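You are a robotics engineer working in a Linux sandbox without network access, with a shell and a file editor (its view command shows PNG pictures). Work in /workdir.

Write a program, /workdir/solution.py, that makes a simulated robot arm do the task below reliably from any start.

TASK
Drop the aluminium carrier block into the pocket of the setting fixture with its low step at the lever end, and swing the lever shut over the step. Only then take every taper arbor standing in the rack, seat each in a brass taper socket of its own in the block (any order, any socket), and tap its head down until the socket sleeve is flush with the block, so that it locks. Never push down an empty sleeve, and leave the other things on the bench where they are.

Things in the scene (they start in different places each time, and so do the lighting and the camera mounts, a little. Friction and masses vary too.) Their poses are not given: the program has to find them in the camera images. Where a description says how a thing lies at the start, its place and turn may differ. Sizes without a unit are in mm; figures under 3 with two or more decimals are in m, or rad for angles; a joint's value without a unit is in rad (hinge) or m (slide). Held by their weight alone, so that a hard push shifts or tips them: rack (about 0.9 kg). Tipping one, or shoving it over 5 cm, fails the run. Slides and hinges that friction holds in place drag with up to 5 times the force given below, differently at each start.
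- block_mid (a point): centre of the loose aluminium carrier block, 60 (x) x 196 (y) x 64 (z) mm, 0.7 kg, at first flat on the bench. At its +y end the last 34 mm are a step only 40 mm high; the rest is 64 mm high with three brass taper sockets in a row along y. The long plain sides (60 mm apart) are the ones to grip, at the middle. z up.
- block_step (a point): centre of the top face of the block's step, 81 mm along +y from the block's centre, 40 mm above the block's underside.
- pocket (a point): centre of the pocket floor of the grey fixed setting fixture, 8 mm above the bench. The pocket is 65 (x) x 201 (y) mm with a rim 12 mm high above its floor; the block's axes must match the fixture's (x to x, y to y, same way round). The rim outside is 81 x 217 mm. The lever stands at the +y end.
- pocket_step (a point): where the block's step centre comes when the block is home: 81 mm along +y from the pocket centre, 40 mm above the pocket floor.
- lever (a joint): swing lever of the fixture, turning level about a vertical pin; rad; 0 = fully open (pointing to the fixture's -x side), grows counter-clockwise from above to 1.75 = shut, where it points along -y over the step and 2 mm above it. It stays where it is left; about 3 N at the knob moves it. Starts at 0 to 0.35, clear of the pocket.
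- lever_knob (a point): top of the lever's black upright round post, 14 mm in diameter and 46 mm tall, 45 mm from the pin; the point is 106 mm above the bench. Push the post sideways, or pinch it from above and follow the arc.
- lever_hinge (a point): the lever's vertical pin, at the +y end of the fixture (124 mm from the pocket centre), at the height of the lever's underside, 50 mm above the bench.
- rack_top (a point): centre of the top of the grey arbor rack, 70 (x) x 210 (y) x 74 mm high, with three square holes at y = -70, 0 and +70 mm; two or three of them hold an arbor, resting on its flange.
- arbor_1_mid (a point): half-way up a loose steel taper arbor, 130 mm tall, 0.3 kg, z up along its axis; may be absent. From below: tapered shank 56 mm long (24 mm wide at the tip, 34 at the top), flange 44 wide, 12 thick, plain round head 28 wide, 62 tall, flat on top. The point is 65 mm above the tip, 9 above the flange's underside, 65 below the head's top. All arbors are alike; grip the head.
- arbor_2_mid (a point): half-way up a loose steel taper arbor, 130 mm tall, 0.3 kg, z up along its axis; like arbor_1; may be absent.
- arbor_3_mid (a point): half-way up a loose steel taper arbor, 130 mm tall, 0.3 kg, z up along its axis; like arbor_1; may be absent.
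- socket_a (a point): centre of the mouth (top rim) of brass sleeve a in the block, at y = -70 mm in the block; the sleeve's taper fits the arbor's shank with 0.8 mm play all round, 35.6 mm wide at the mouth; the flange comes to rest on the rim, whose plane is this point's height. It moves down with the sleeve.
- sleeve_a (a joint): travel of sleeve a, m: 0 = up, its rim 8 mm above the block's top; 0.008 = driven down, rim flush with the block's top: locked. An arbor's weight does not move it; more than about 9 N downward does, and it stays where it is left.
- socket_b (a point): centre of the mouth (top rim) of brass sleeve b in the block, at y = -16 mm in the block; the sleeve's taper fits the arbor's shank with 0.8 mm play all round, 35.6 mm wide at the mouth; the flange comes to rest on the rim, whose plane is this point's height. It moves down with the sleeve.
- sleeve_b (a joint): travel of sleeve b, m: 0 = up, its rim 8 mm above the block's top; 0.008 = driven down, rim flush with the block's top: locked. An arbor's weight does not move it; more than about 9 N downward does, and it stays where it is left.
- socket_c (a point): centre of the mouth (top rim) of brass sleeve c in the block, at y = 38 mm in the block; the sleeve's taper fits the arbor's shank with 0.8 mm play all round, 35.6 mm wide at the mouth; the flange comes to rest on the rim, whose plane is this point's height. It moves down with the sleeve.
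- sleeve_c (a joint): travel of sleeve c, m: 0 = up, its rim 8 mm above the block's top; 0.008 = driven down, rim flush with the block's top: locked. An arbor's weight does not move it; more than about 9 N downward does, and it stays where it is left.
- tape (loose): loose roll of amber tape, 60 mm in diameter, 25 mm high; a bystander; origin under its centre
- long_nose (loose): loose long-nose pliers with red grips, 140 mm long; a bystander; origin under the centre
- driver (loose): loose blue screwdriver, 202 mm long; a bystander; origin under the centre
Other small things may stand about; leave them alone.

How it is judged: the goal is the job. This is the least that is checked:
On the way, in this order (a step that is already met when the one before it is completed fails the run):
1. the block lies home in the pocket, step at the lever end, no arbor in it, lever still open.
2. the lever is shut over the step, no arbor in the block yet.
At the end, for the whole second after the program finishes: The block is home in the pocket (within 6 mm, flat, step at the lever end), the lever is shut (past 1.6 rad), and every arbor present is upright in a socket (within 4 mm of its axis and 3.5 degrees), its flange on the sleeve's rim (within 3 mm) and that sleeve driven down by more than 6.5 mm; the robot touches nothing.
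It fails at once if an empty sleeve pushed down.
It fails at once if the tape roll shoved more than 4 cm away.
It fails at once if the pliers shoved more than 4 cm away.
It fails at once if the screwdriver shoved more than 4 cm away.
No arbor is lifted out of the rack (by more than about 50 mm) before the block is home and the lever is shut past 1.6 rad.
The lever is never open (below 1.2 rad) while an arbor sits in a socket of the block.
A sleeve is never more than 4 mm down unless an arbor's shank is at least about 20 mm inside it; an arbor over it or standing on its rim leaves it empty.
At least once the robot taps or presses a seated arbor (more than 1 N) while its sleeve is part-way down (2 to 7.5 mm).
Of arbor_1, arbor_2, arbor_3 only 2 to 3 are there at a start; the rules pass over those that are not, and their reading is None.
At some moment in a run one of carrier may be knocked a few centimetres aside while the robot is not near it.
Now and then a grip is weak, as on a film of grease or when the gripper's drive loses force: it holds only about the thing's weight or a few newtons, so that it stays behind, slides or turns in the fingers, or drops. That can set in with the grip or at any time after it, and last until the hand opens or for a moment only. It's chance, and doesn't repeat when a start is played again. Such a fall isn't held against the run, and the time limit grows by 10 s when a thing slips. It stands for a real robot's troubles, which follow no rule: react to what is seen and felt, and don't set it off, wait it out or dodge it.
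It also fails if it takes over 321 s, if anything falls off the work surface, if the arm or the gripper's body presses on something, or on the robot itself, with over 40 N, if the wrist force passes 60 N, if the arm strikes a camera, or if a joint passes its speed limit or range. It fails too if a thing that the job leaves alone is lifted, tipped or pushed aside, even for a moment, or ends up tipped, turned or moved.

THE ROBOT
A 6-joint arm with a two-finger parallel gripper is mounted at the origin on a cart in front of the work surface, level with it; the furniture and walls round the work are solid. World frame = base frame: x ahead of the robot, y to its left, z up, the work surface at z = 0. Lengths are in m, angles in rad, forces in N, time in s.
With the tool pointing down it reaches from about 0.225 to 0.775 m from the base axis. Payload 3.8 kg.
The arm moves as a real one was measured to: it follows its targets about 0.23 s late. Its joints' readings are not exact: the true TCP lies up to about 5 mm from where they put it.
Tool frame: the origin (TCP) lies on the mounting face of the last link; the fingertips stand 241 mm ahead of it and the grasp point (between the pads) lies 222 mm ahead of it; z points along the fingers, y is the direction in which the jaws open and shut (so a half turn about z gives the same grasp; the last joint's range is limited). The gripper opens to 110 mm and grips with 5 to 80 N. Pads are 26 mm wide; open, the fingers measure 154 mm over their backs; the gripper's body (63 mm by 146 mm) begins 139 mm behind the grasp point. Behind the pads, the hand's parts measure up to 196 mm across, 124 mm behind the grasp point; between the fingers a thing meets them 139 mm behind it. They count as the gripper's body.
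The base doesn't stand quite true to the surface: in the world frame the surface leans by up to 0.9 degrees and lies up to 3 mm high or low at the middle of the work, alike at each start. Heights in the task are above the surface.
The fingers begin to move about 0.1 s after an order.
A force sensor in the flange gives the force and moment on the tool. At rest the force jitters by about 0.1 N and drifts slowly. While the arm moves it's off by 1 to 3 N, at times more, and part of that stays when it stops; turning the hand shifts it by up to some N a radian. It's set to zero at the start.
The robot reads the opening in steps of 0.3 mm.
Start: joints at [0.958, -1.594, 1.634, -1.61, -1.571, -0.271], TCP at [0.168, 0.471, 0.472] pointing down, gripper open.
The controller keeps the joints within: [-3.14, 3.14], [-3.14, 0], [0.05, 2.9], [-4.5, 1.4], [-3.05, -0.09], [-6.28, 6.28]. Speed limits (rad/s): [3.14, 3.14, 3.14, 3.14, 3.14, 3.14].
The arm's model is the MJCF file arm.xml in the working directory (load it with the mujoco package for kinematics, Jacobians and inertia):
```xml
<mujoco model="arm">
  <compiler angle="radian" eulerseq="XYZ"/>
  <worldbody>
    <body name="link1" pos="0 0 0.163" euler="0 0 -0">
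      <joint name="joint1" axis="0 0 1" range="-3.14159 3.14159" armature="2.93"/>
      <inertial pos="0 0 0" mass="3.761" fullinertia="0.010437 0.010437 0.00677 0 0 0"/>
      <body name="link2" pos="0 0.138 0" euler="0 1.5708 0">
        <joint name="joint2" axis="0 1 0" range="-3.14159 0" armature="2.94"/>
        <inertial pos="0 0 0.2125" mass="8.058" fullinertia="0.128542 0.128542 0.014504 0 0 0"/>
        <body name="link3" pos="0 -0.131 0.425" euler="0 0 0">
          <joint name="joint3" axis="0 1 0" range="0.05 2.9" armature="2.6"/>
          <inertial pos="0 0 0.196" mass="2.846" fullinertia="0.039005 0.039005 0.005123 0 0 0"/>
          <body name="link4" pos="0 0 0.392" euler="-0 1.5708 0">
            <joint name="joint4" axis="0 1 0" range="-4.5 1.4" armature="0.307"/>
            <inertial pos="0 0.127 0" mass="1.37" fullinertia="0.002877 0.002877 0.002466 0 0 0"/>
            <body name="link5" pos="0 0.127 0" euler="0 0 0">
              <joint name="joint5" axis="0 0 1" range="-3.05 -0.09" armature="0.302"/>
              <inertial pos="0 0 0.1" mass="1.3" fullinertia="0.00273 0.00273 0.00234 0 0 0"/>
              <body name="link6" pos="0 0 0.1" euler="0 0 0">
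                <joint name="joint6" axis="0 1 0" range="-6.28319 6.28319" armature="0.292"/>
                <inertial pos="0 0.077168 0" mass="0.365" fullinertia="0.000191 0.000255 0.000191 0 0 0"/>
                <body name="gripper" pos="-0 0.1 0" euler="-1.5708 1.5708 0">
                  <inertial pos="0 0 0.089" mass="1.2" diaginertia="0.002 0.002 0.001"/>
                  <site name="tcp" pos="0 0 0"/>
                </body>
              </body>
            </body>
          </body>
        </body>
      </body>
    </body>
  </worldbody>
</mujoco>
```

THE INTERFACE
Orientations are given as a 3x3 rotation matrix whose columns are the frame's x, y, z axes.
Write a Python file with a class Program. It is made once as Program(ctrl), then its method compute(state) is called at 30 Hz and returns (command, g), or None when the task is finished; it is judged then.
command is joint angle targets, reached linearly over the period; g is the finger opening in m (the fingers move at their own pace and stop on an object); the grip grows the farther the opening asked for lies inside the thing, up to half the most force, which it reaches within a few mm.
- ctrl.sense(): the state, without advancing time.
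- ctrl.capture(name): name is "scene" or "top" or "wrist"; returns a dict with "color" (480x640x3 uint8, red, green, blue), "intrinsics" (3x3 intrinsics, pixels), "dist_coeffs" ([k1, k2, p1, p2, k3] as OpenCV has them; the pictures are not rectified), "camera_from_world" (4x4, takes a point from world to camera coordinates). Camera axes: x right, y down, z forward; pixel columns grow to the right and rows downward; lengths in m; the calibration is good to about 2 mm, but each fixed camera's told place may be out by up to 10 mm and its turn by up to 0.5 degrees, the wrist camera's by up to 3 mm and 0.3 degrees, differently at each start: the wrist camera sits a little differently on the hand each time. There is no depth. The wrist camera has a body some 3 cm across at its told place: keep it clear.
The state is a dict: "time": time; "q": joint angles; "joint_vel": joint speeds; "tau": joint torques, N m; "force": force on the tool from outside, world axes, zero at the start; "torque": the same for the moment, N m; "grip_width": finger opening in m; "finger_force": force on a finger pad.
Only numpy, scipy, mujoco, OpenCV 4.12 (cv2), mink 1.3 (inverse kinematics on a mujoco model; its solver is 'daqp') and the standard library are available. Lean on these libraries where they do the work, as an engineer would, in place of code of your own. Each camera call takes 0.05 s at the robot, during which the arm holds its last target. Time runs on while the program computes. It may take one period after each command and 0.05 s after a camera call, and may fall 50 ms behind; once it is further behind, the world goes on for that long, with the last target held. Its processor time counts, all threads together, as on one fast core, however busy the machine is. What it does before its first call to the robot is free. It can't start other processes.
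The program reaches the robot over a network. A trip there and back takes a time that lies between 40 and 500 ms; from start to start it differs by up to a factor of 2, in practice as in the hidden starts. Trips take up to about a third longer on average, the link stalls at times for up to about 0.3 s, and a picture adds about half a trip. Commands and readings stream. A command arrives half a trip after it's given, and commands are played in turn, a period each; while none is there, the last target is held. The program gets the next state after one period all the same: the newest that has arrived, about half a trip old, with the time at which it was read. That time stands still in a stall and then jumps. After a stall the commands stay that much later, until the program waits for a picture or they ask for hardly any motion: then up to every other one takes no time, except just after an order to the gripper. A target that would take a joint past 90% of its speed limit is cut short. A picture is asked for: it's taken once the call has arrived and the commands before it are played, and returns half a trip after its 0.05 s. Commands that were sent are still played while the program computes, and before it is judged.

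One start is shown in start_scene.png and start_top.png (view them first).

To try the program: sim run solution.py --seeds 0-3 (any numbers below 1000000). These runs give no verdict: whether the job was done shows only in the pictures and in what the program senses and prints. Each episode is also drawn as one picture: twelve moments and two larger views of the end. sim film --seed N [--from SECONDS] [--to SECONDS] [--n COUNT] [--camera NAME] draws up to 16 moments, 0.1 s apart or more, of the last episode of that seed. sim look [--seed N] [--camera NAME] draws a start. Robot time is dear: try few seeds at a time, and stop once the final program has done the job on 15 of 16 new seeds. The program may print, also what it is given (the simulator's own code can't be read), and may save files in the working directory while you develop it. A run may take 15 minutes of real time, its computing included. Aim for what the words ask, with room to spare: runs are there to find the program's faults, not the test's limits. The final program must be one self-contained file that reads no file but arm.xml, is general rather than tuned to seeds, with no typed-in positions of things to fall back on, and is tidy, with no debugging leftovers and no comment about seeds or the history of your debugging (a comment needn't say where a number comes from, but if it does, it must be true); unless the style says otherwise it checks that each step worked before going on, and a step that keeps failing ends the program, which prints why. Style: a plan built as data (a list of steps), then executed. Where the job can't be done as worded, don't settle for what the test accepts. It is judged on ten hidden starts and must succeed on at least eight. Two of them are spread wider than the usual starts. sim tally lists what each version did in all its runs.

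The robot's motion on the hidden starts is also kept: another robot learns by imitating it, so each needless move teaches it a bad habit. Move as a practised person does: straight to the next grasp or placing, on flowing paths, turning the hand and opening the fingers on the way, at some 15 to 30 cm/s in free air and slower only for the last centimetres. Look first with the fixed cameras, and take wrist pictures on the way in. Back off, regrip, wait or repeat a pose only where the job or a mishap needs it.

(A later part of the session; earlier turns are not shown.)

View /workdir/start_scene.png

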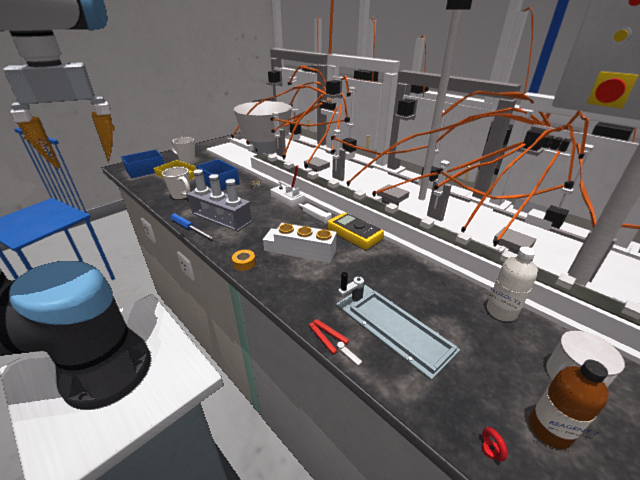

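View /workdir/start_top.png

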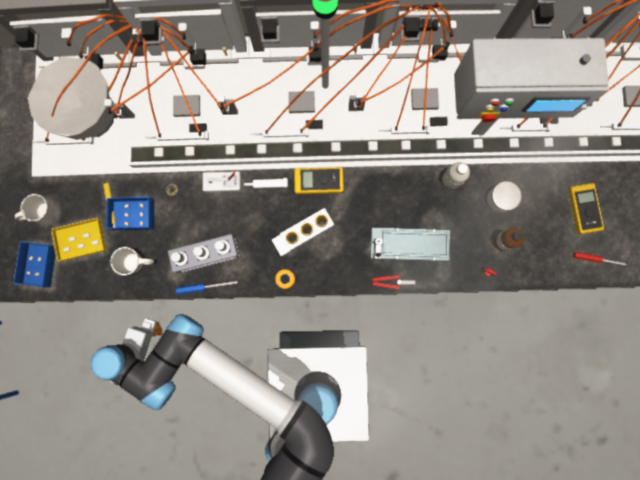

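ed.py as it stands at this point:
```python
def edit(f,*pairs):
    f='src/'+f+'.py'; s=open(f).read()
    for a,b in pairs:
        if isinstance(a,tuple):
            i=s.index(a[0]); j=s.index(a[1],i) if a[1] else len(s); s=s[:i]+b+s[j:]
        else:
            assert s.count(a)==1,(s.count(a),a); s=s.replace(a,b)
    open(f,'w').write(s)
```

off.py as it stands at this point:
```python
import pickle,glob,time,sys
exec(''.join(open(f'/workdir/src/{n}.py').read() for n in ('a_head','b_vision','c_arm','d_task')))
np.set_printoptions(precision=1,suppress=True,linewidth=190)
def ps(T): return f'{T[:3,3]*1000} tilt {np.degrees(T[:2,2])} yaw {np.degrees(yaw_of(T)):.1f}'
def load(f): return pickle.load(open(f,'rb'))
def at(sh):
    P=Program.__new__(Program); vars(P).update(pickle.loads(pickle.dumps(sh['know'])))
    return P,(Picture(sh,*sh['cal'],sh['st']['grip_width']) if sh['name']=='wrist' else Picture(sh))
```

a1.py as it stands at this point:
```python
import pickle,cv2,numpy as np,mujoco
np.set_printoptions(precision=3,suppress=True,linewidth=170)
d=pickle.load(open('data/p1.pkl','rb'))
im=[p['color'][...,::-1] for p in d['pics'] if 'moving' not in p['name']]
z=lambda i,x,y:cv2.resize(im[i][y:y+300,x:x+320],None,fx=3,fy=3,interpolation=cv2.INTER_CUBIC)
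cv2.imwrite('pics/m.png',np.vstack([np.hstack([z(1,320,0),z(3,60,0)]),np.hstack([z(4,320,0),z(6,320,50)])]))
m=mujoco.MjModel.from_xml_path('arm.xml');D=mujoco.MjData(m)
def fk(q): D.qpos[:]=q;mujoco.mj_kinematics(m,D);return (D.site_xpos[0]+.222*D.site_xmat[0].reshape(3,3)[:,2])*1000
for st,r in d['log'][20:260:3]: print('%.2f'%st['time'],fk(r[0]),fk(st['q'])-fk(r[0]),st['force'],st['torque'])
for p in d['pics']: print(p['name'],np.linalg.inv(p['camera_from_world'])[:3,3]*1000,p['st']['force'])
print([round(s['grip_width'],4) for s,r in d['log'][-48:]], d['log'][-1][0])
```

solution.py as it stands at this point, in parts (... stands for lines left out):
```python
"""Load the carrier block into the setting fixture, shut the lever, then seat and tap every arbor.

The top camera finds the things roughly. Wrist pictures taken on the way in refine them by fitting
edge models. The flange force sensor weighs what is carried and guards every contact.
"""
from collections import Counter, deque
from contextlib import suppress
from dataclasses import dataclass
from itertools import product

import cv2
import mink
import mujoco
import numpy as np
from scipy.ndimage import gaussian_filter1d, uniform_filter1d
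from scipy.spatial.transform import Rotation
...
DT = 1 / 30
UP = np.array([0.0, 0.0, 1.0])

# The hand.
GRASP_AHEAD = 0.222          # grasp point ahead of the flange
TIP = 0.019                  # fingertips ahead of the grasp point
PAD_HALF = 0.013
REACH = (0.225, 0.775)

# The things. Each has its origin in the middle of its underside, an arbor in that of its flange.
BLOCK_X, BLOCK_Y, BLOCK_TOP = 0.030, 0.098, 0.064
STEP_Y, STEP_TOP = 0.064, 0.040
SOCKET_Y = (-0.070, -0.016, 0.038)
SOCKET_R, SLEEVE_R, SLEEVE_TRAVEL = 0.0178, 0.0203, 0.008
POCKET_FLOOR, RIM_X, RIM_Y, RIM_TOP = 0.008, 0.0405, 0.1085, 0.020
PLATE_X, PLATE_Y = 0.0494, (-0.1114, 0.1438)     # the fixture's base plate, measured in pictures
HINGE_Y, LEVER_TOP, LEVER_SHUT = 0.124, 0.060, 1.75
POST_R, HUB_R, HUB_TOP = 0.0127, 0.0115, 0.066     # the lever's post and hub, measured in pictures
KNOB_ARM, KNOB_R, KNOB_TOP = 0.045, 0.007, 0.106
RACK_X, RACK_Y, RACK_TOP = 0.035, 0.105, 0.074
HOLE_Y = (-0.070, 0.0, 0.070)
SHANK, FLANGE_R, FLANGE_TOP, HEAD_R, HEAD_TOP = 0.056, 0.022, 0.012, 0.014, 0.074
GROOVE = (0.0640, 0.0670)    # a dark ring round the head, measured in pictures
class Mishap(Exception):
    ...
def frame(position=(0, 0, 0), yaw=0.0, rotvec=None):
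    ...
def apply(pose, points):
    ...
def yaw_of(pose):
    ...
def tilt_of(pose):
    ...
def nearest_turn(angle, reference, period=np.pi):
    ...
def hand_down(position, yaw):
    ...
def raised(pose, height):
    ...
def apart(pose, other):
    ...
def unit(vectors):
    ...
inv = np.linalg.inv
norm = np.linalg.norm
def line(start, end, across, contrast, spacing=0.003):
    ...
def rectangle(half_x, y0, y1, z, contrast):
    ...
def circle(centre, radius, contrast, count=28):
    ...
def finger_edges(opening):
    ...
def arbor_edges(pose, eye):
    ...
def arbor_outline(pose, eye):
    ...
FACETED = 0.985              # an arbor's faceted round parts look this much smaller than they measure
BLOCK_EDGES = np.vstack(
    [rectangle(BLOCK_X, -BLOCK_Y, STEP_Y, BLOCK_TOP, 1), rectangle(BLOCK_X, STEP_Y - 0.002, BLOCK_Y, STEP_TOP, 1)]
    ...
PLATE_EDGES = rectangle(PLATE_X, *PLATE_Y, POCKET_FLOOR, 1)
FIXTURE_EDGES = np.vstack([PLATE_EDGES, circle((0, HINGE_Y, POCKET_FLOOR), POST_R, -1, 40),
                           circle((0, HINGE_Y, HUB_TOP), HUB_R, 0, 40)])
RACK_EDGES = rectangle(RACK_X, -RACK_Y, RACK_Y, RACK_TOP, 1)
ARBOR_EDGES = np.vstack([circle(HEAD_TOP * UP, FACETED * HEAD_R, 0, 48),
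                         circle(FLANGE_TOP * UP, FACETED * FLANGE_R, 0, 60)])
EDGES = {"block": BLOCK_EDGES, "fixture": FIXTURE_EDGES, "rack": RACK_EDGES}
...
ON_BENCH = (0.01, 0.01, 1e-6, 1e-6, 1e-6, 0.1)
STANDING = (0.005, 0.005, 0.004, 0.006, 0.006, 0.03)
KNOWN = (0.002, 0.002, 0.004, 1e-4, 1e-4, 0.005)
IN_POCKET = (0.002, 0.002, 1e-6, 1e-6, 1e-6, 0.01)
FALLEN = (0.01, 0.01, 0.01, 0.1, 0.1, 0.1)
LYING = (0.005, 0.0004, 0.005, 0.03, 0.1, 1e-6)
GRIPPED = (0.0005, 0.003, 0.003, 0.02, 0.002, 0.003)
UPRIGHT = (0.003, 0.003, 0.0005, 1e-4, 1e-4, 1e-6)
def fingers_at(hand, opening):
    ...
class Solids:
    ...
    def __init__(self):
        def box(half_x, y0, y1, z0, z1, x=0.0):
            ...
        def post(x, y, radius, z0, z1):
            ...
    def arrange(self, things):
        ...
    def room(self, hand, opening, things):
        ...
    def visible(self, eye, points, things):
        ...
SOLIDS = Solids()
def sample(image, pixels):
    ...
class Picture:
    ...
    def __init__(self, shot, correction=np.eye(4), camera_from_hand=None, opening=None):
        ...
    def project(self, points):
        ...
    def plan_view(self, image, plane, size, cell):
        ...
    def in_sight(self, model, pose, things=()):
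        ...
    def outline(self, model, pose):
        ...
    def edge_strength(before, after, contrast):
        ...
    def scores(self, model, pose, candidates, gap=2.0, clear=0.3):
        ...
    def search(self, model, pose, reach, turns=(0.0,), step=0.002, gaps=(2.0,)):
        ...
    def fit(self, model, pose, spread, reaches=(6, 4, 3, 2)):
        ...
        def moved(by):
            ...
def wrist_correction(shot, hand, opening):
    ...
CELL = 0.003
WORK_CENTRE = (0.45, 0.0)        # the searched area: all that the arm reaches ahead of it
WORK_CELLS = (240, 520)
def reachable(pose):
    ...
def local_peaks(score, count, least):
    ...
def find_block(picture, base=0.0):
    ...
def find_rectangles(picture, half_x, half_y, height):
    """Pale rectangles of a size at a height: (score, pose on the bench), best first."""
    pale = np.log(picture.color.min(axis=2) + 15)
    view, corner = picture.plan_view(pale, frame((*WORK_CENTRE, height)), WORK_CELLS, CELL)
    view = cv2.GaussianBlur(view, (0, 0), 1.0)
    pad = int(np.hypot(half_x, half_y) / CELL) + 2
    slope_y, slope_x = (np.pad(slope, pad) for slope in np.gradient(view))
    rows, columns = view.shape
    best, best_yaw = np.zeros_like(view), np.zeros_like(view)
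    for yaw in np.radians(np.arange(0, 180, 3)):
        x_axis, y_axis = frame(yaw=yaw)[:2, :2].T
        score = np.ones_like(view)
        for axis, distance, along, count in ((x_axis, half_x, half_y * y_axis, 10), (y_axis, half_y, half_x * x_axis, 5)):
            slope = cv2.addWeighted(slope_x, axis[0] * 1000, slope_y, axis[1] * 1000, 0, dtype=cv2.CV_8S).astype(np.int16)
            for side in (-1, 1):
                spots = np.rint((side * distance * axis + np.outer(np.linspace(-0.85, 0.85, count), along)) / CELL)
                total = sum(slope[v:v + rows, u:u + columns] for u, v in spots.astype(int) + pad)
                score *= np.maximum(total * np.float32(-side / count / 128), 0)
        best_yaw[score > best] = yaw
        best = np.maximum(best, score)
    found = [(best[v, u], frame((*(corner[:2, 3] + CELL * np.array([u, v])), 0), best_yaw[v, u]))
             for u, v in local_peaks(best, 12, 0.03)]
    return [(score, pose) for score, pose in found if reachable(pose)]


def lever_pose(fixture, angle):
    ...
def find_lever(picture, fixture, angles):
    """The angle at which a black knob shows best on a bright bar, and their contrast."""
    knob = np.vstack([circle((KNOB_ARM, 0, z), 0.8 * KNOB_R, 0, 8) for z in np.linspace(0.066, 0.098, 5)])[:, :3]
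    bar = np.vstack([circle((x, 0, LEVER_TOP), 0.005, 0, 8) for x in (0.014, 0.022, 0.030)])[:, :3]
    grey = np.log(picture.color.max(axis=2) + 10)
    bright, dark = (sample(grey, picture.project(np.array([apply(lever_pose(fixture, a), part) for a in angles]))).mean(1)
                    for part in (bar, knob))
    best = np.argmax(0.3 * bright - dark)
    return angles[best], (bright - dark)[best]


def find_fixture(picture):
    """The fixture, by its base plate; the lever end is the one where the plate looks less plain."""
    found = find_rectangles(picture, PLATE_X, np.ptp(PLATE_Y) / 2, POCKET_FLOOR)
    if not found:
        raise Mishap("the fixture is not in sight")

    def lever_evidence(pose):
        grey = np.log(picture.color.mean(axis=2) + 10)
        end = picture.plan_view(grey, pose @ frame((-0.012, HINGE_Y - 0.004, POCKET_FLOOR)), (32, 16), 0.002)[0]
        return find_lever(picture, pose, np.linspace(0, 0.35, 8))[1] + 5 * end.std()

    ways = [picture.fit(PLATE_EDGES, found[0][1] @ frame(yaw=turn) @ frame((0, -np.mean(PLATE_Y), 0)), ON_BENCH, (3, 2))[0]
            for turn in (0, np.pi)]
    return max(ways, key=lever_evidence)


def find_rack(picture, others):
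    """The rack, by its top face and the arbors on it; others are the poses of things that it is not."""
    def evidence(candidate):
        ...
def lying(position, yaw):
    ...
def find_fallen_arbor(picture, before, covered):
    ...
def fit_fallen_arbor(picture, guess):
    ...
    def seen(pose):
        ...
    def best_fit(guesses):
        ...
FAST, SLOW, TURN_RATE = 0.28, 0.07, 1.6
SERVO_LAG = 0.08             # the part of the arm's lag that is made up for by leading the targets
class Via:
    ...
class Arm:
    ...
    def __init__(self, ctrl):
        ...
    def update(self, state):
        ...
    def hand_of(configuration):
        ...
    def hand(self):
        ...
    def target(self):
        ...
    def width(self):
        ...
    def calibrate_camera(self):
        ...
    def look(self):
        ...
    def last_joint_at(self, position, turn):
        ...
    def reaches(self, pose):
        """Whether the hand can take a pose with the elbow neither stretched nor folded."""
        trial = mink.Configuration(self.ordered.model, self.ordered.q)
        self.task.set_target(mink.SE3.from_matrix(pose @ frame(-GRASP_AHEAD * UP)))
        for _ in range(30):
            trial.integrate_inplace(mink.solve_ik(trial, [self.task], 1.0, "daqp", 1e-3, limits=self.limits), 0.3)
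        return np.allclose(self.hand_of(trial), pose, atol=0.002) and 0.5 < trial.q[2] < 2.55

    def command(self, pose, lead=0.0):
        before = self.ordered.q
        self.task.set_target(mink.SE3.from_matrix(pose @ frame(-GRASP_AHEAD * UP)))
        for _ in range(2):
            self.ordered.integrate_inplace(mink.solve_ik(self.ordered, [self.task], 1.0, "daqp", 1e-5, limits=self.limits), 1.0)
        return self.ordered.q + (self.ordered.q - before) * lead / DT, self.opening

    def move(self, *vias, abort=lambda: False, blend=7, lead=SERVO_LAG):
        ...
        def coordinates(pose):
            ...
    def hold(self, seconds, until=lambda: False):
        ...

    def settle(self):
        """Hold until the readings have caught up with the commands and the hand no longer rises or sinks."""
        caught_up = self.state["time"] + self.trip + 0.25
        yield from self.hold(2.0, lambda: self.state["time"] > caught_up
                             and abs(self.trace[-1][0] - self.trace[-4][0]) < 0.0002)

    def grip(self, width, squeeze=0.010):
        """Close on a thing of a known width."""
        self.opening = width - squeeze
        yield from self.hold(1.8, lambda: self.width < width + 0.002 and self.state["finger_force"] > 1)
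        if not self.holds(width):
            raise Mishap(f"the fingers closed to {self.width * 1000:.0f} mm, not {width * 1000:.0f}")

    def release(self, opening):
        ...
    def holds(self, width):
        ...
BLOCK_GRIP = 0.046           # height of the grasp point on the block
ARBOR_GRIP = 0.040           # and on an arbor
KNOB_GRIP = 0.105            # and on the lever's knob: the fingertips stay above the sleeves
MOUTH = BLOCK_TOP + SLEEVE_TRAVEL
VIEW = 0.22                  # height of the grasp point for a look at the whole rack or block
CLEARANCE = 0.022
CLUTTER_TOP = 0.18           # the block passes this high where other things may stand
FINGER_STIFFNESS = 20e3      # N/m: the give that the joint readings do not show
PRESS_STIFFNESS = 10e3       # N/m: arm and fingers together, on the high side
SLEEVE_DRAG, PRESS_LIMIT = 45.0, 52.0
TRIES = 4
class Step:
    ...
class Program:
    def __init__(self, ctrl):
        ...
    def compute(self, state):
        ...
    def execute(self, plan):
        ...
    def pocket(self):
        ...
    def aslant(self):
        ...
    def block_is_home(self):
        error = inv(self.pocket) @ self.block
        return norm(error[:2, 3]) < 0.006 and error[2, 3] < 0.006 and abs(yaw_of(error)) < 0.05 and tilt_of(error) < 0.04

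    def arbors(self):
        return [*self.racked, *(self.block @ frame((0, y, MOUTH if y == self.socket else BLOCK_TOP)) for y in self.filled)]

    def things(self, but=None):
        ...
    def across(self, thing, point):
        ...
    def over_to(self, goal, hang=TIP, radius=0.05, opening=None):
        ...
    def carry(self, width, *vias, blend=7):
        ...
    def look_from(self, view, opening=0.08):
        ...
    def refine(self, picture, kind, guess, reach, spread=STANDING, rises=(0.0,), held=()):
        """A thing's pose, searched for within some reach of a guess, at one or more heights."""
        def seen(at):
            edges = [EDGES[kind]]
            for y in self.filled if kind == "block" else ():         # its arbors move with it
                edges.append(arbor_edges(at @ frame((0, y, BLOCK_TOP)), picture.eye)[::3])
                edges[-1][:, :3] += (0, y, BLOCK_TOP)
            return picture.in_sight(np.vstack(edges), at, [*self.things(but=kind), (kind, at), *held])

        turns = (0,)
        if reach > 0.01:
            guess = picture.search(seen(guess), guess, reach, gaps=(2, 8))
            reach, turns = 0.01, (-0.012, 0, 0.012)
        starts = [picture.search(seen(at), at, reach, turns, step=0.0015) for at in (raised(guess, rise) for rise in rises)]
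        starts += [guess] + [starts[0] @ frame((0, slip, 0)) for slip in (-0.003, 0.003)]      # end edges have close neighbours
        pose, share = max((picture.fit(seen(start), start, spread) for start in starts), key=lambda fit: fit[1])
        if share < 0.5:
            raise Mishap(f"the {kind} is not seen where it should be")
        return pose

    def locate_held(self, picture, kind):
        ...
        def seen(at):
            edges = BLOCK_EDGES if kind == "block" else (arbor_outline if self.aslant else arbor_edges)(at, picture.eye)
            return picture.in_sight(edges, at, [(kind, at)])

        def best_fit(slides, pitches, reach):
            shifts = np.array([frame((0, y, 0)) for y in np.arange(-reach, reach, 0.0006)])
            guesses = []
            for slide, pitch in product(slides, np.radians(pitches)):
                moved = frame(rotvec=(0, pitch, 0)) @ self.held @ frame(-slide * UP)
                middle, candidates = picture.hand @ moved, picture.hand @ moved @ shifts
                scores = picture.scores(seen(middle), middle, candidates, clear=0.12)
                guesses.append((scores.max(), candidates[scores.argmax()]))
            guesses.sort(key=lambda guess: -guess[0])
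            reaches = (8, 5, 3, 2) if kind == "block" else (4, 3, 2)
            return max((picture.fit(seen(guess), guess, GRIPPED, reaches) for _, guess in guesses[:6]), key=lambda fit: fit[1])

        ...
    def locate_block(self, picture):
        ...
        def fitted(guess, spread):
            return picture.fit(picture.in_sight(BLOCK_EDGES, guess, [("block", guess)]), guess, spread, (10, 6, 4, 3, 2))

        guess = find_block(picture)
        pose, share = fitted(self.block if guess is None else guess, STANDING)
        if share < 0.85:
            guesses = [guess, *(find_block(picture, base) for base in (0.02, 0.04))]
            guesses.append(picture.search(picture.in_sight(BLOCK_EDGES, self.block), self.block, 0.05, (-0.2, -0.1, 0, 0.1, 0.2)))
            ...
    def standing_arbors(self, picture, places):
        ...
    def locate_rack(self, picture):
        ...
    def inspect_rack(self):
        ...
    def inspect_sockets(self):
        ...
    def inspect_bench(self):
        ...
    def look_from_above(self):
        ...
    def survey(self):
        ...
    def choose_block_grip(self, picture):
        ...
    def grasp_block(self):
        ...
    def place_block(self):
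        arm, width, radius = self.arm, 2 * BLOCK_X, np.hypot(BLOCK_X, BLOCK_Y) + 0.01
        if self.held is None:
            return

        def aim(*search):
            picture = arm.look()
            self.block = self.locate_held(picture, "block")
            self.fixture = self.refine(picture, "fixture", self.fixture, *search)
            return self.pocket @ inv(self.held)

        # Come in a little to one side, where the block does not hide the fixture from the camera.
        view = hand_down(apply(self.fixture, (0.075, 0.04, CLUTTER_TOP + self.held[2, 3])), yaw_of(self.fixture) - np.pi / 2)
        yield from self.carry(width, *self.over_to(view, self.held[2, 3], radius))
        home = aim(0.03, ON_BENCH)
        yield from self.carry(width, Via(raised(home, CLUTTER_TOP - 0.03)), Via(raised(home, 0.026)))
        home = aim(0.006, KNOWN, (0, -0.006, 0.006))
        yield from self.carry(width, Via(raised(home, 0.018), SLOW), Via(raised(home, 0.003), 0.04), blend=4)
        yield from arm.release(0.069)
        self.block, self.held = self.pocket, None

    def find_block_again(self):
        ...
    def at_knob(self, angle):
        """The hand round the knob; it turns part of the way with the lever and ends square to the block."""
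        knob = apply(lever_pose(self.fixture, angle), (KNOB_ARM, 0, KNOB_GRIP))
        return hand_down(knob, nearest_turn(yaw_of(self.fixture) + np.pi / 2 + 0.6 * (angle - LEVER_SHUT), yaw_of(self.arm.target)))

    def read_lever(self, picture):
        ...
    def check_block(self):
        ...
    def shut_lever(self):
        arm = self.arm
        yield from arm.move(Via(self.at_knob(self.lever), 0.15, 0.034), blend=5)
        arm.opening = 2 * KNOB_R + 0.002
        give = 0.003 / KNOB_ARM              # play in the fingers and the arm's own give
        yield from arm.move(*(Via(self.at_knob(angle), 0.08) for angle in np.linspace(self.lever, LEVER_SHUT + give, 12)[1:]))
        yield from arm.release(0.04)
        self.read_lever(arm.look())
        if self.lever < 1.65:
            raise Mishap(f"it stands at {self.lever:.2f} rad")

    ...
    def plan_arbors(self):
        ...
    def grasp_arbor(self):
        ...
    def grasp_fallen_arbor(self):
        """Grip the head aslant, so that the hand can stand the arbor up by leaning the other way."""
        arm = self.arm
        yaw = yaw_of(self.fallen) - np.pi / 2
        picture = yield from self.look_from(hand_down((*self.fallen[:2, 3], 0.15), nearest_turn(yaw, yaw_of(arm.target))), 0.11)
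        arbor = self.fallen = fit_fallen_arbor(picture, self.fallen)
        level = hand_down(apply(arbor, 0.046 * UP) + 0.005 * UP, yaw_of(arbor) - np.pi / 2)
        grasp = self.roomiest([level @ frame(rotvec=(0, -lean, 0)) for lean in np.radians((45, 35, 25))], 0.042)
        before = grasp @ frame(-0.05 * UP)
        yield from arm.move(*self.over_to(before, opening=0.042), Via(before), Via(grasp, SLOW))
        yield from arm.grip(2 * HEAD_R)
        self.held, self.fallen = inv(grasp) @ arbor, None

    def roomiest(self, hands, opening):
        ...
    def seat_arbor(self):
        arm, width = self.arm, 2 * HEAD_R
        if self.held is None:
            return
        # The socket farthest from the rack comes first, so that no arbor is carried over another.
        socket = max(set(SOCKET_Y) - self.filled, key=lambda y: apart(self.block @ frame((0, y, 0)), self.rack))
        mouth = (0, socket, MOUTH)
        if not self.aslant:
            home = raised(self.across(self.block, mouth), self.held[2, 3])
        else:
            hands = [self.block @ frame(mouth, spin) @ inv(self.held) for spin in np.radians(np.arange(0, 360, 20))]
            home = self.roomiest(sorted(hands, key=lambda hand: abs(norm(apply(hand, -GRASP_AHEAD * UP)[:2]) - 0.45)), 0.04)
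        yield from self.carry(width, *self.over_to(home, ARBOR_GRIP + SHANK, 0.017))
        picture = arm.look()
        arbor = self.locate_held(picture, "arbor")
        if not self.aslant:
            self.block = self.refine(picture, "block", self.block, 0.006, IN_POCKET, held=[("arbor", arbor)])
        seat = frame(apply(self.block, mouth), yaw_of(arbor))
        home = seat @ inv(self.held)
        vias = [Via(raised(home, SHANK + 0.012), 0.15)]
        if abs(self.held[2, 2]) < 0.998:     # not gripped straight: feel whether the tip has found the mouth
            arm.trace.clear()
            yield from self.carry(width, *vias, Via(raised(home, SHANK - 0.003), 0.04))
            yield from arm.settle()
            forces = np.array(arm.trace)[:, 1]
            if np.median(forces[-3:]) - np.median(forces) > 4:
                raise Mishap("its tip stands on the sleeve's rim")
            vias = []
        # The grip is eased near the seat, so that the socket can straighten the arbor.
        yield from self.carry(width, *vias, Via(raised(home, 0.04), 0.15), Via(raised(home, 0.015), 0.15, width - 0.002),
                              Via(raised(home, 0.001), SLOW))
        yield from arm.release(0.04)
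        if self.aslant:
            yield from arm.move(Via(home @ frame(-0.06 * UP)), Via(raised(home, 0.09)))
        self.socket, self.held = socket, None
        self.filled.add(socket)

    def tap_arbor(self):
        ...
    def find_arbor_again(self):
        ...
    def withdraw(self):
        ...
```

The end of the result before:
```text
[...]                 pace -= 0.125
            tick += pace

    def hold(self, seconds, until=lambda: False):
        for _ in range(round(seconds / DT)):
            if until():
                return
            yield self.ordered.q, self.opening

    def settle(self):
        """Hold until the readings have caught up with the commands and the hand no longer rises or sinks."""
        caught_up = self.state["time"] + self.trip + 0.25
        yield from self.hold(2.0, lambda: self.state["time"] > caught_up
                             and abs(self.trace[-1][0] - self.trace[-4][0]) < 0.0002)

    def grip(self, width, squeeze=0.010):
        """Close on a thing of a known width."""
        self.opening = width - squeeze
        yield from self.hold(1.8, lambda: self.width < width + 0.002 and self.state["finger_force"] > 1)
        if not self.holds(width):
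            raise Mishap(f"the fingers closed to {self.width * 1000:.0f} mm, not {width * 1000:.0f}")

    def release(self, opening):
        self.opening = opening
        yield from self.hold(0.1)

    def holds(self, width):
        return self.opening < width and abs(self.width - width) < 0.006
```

```bash
cd /workdir; python - <<'E'
from ed import edit
edit('b_vision',
("        for axis, distance, along, count in ((x_axis, half_x, half_y * y_axis, 10), (y_axis, half_y, half_x * x_axis, 5)):\n            slope = cv2.addWeighted(slope_x, axis[0] * 1000, slope_y, axis[1] * 1000, 0, dtype=cv2.CV_8S).astype(np.int16)\n",
"        for axis, distance, along, count in ((x_axis, half_x, half_y * y_axis, 10),\n                                             (y_axis, half_y, half_x * x_axis, 5)):\n            slope = cv2.addWeighted(slope_x, axis[0] * 1000, slope_y, axis[1] * 1000, 0, dtype=cv2.CV_8S)\n            slope = slope.astype(np.int16)       # saturated, so that all clear edges count alike\n"),
("    bright, dark = (sample(grey, picture.project(np.array([apply(lever_pose(fixture, a), part) for a in angles]))).mean(1)\n","    poses = [lever_pose(fixture, angle) for angle in angles]\n    bright, dark = (sample(grey, picture.project(np.array([apply(pose, part) for pose in poses]))).mean(axis=1)\n"),
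("    ways = [picture.fit(PLATE_EDGES, found[0][1] @ frame(yaw=turn) @ frame((0, -np.mean(PLATE_Y), 0)), ON_BENCH, (3, 2))[0]\n            for turn in (0, np.pi)]\n    return max(ways, key","    ways = [found[0][1] @ frame(yaw=turn) @ frame((0, -np.mean(PLATE_Y), 0)) for turn in (0, np.pi)]\n    return max((picture.fit(PLATE_EDGES, way, ON_BENCH, (3, 2))[0] for way in ways), key"))
edit('c_arm',("            self.ordered.integrate_inplace(mink.solve_ik(self.ordered, [self.task], 1.0, \"daqp\", 1e-5, limits=self.limits), 1.0)","            step = mink.solve_ik(self.ordered, [self.task], 1.0, \"daqp\", 1e-5, limits=self.limits)\n            self.ordered.integrate_inplace(step, 1.0)"),
("def grip(self, width, squeeze=0.010):","def grip(self, width):"),("width - squeeze","width - 0.010"),("def command(self, pose, lead=0.0)","def command(self, pose, lead)"))
edit('d_task',
("        return norm(error[:2, 3]) < 0.006 and error[2, 3] < 0.006 and","        return max(norm(error[:2, 3]), error[2, 3]) < 0.006 and"),
("        return [*self.racked, *(self.block @ frame((0, y, MOUTH if y == self.socket else BLOCK_TOP)) for y in self.filled)]","        seated = [self.block @ frame((0, y, MOUTH if y == self.socket else BLOCK_TOP)) for y in self.filled]\n        return self.racked + seated"),
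(("        starts = [picture.search","        pose, share = max((picture.fit(seen(start)"),'''        levels = [raised(guess, rise) for rise in rises]
        starts = [picture.search(seen(at), at, reach, turns, step=0.0015) for at in levels]
        # Edges across a thing lie close together, so the search may be one edge out along it.
        starts += [guess, *(starts[0] @ frame((0, slip, 0)) for slip in (-0.003, 0.003))]
'''),
("""            edges = BLOCK_EDGES if kind == "block" else (arbor_outline if self.aslant else arbor_edges)(at, picture.eye)
""","""            arbor_model = arbor_outline if self.aslant else arbor_edges
            edges = BLOCK_EDGES if kind == "block" else arbor_model(at, picture.eye)
"""),
("            return max((picture.fit(seen(guess), guess, GRIPPED, reaches) for _, guess in guesses[:6]), key=lambda fit: fit[1])","            fits = [picture.fit(seen(guess), guess, GRIPPED, reaches) for _, guess in guesses[:6]]\n            return max(fits, key=lambda fit: fit[1])"),
("""            return picture.fit(picture.in_sight(BLOCK_EDGES, guess, [("block", guess)]), guess,""","""            edges = picture.in_sight(BLOCK_EDGES, guess, [("block", guess)])\n            return picture.fit(edges, guess,"""),
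("            guesses.append(picture.search(picture.in_sight(BLOCK_EDGES, self.block), self.block, 0.05, (-0.2, -0.1, 0, 0.1, 0.2)))","            turns = np.linspace(-0.2, 0.2, 5)\n            guesses.append(picture.search(picture.in_sight(BLOCK_EDGES, self.block), self.block, 0.05, turns))"),
("        view = hand_down(apply(self.fixture, (0.075, 0.04, CLUTTER_TOP + self.held[2, 3])), yaw","        beside = apply(self.fixture, (0.075, 0.04, CLUTTER_TOP + self.held[2, 3]))\n        view = hand_down(beside, yaw"),
("        return hand_down(knob, nearest_turn(yaw_of(self.fixture) + np.pi / 2 + 0.6 * (angle - LEVER_SHUT), yaw","        yaw = yaw_of(self.fixture) + np.pi / 2 + 0.6 * (angle - LEVER_SHUT)\n        return hand_down(knob, nearest_turn(yaw, yaw"),
("        yield from arm.move(*(Via(self.at_knob(angle), 0.08) for angle in np.linspace(self.lever, LEVER_SHUT + give, 12)[1:]))","        arc = np.linspace(self.lever, LEVER_SHUT + give, 12)[1:]\n        yield from arm.move(*(Via(self.at_knob(angle), 0.08) for angle in arc))"),
("give = 0.003 / KNOB_ARM ","give = 0.004 / KNOB_ARM "),
("        yaw = yaw_of(self.fallen) - np.pi / 2\n","        yaw = nearest_turn(yaw_of(self.fallen) - np.pi / 2, yaw_of(arm.target))\n"),("0.15), nearest_turn(yaw, yaw_of(arm.target))), 0.11)","0.15), yaw), 0.11)"),
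("            home = self.roomiest(sorted(hands, key=lambda hand: abs(norm(apply(hand, -GRASP_AHEAD * UP)[:2]) - 0.45)), 0.04)","            hands.sort(key=lambda hand: abs(norm(apply(hand, -GRASP_AHEAD * UP)[:2]) - EASY_REACH))\n            home = self.roomiest(hands, 0.04)"),
("        yield from self.carry(width, *vias, Via(raised(home, 0.04), 0.15), Via(raised(home, 0.015), 0.15, width - 0.002),\n                              Via(","        yield from self.carry(width, *vias, Via(raised(home, 0.04), 0.15),\n                              Via(raised(home, 0.015), 0.15, width - 0.002), Via("))
edit('a_head',("REACH = (0.225, 0.775)","REACH, EASY_REACH = (0.225, 0.775), 0.45"),
("edge models. The flange force sensor weighs what is carried and guards every contact.","edge models. The finger opening tells when a thing is lost, the flange force when a sleeve is down."))
E
cat src/a_head.py src/b_vision.py src/c_arm.py src/d_task.py > solution.py; wc -l solution.py; awk 'length>120' solution.py
for s in $(seq 200 247); do sim look --seed $s --camera top; done | awk '{print $2}' > looks.txt
python - <<'E'
from off import *
S=load('data/s1.pkl')['shots'][0]; out=[]
for n in open('looks.txt').read().split():
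    sh=dict(S); sh['color']=cv2.imread(n)[...,::-1].copy(); p=Picture(sh); f=find_fixture(p); b=find_block(p); r=find_rack(p,[b,f])
    if f[0,0]<.8: print(n,'yaw',np.degrees(yaw_of(f)))
    im=p.color.astype(np.uint8).copy()
    for m,q,c in ((BLOCK_EDGES,b,(255,0,0)),(FIXTURE_EDGES,f,(0,255,0)),(RACK_EDGES,r,(0,255,255))):
        for u in p.outline(m,q)[0]: im[int(u[1]+.5),int(u[0]+.5)]=c
    out.append(im[155:305,140:480,::-1])
out+=[out[0]*0]*2
cv2.imwrite('pics/m.png',np.vstack([np.hstack(out[i:i+5]) for i in range(0,50,5)]))
E
```

View /workdir/pics/m.png

```text
1163 solution.py
```

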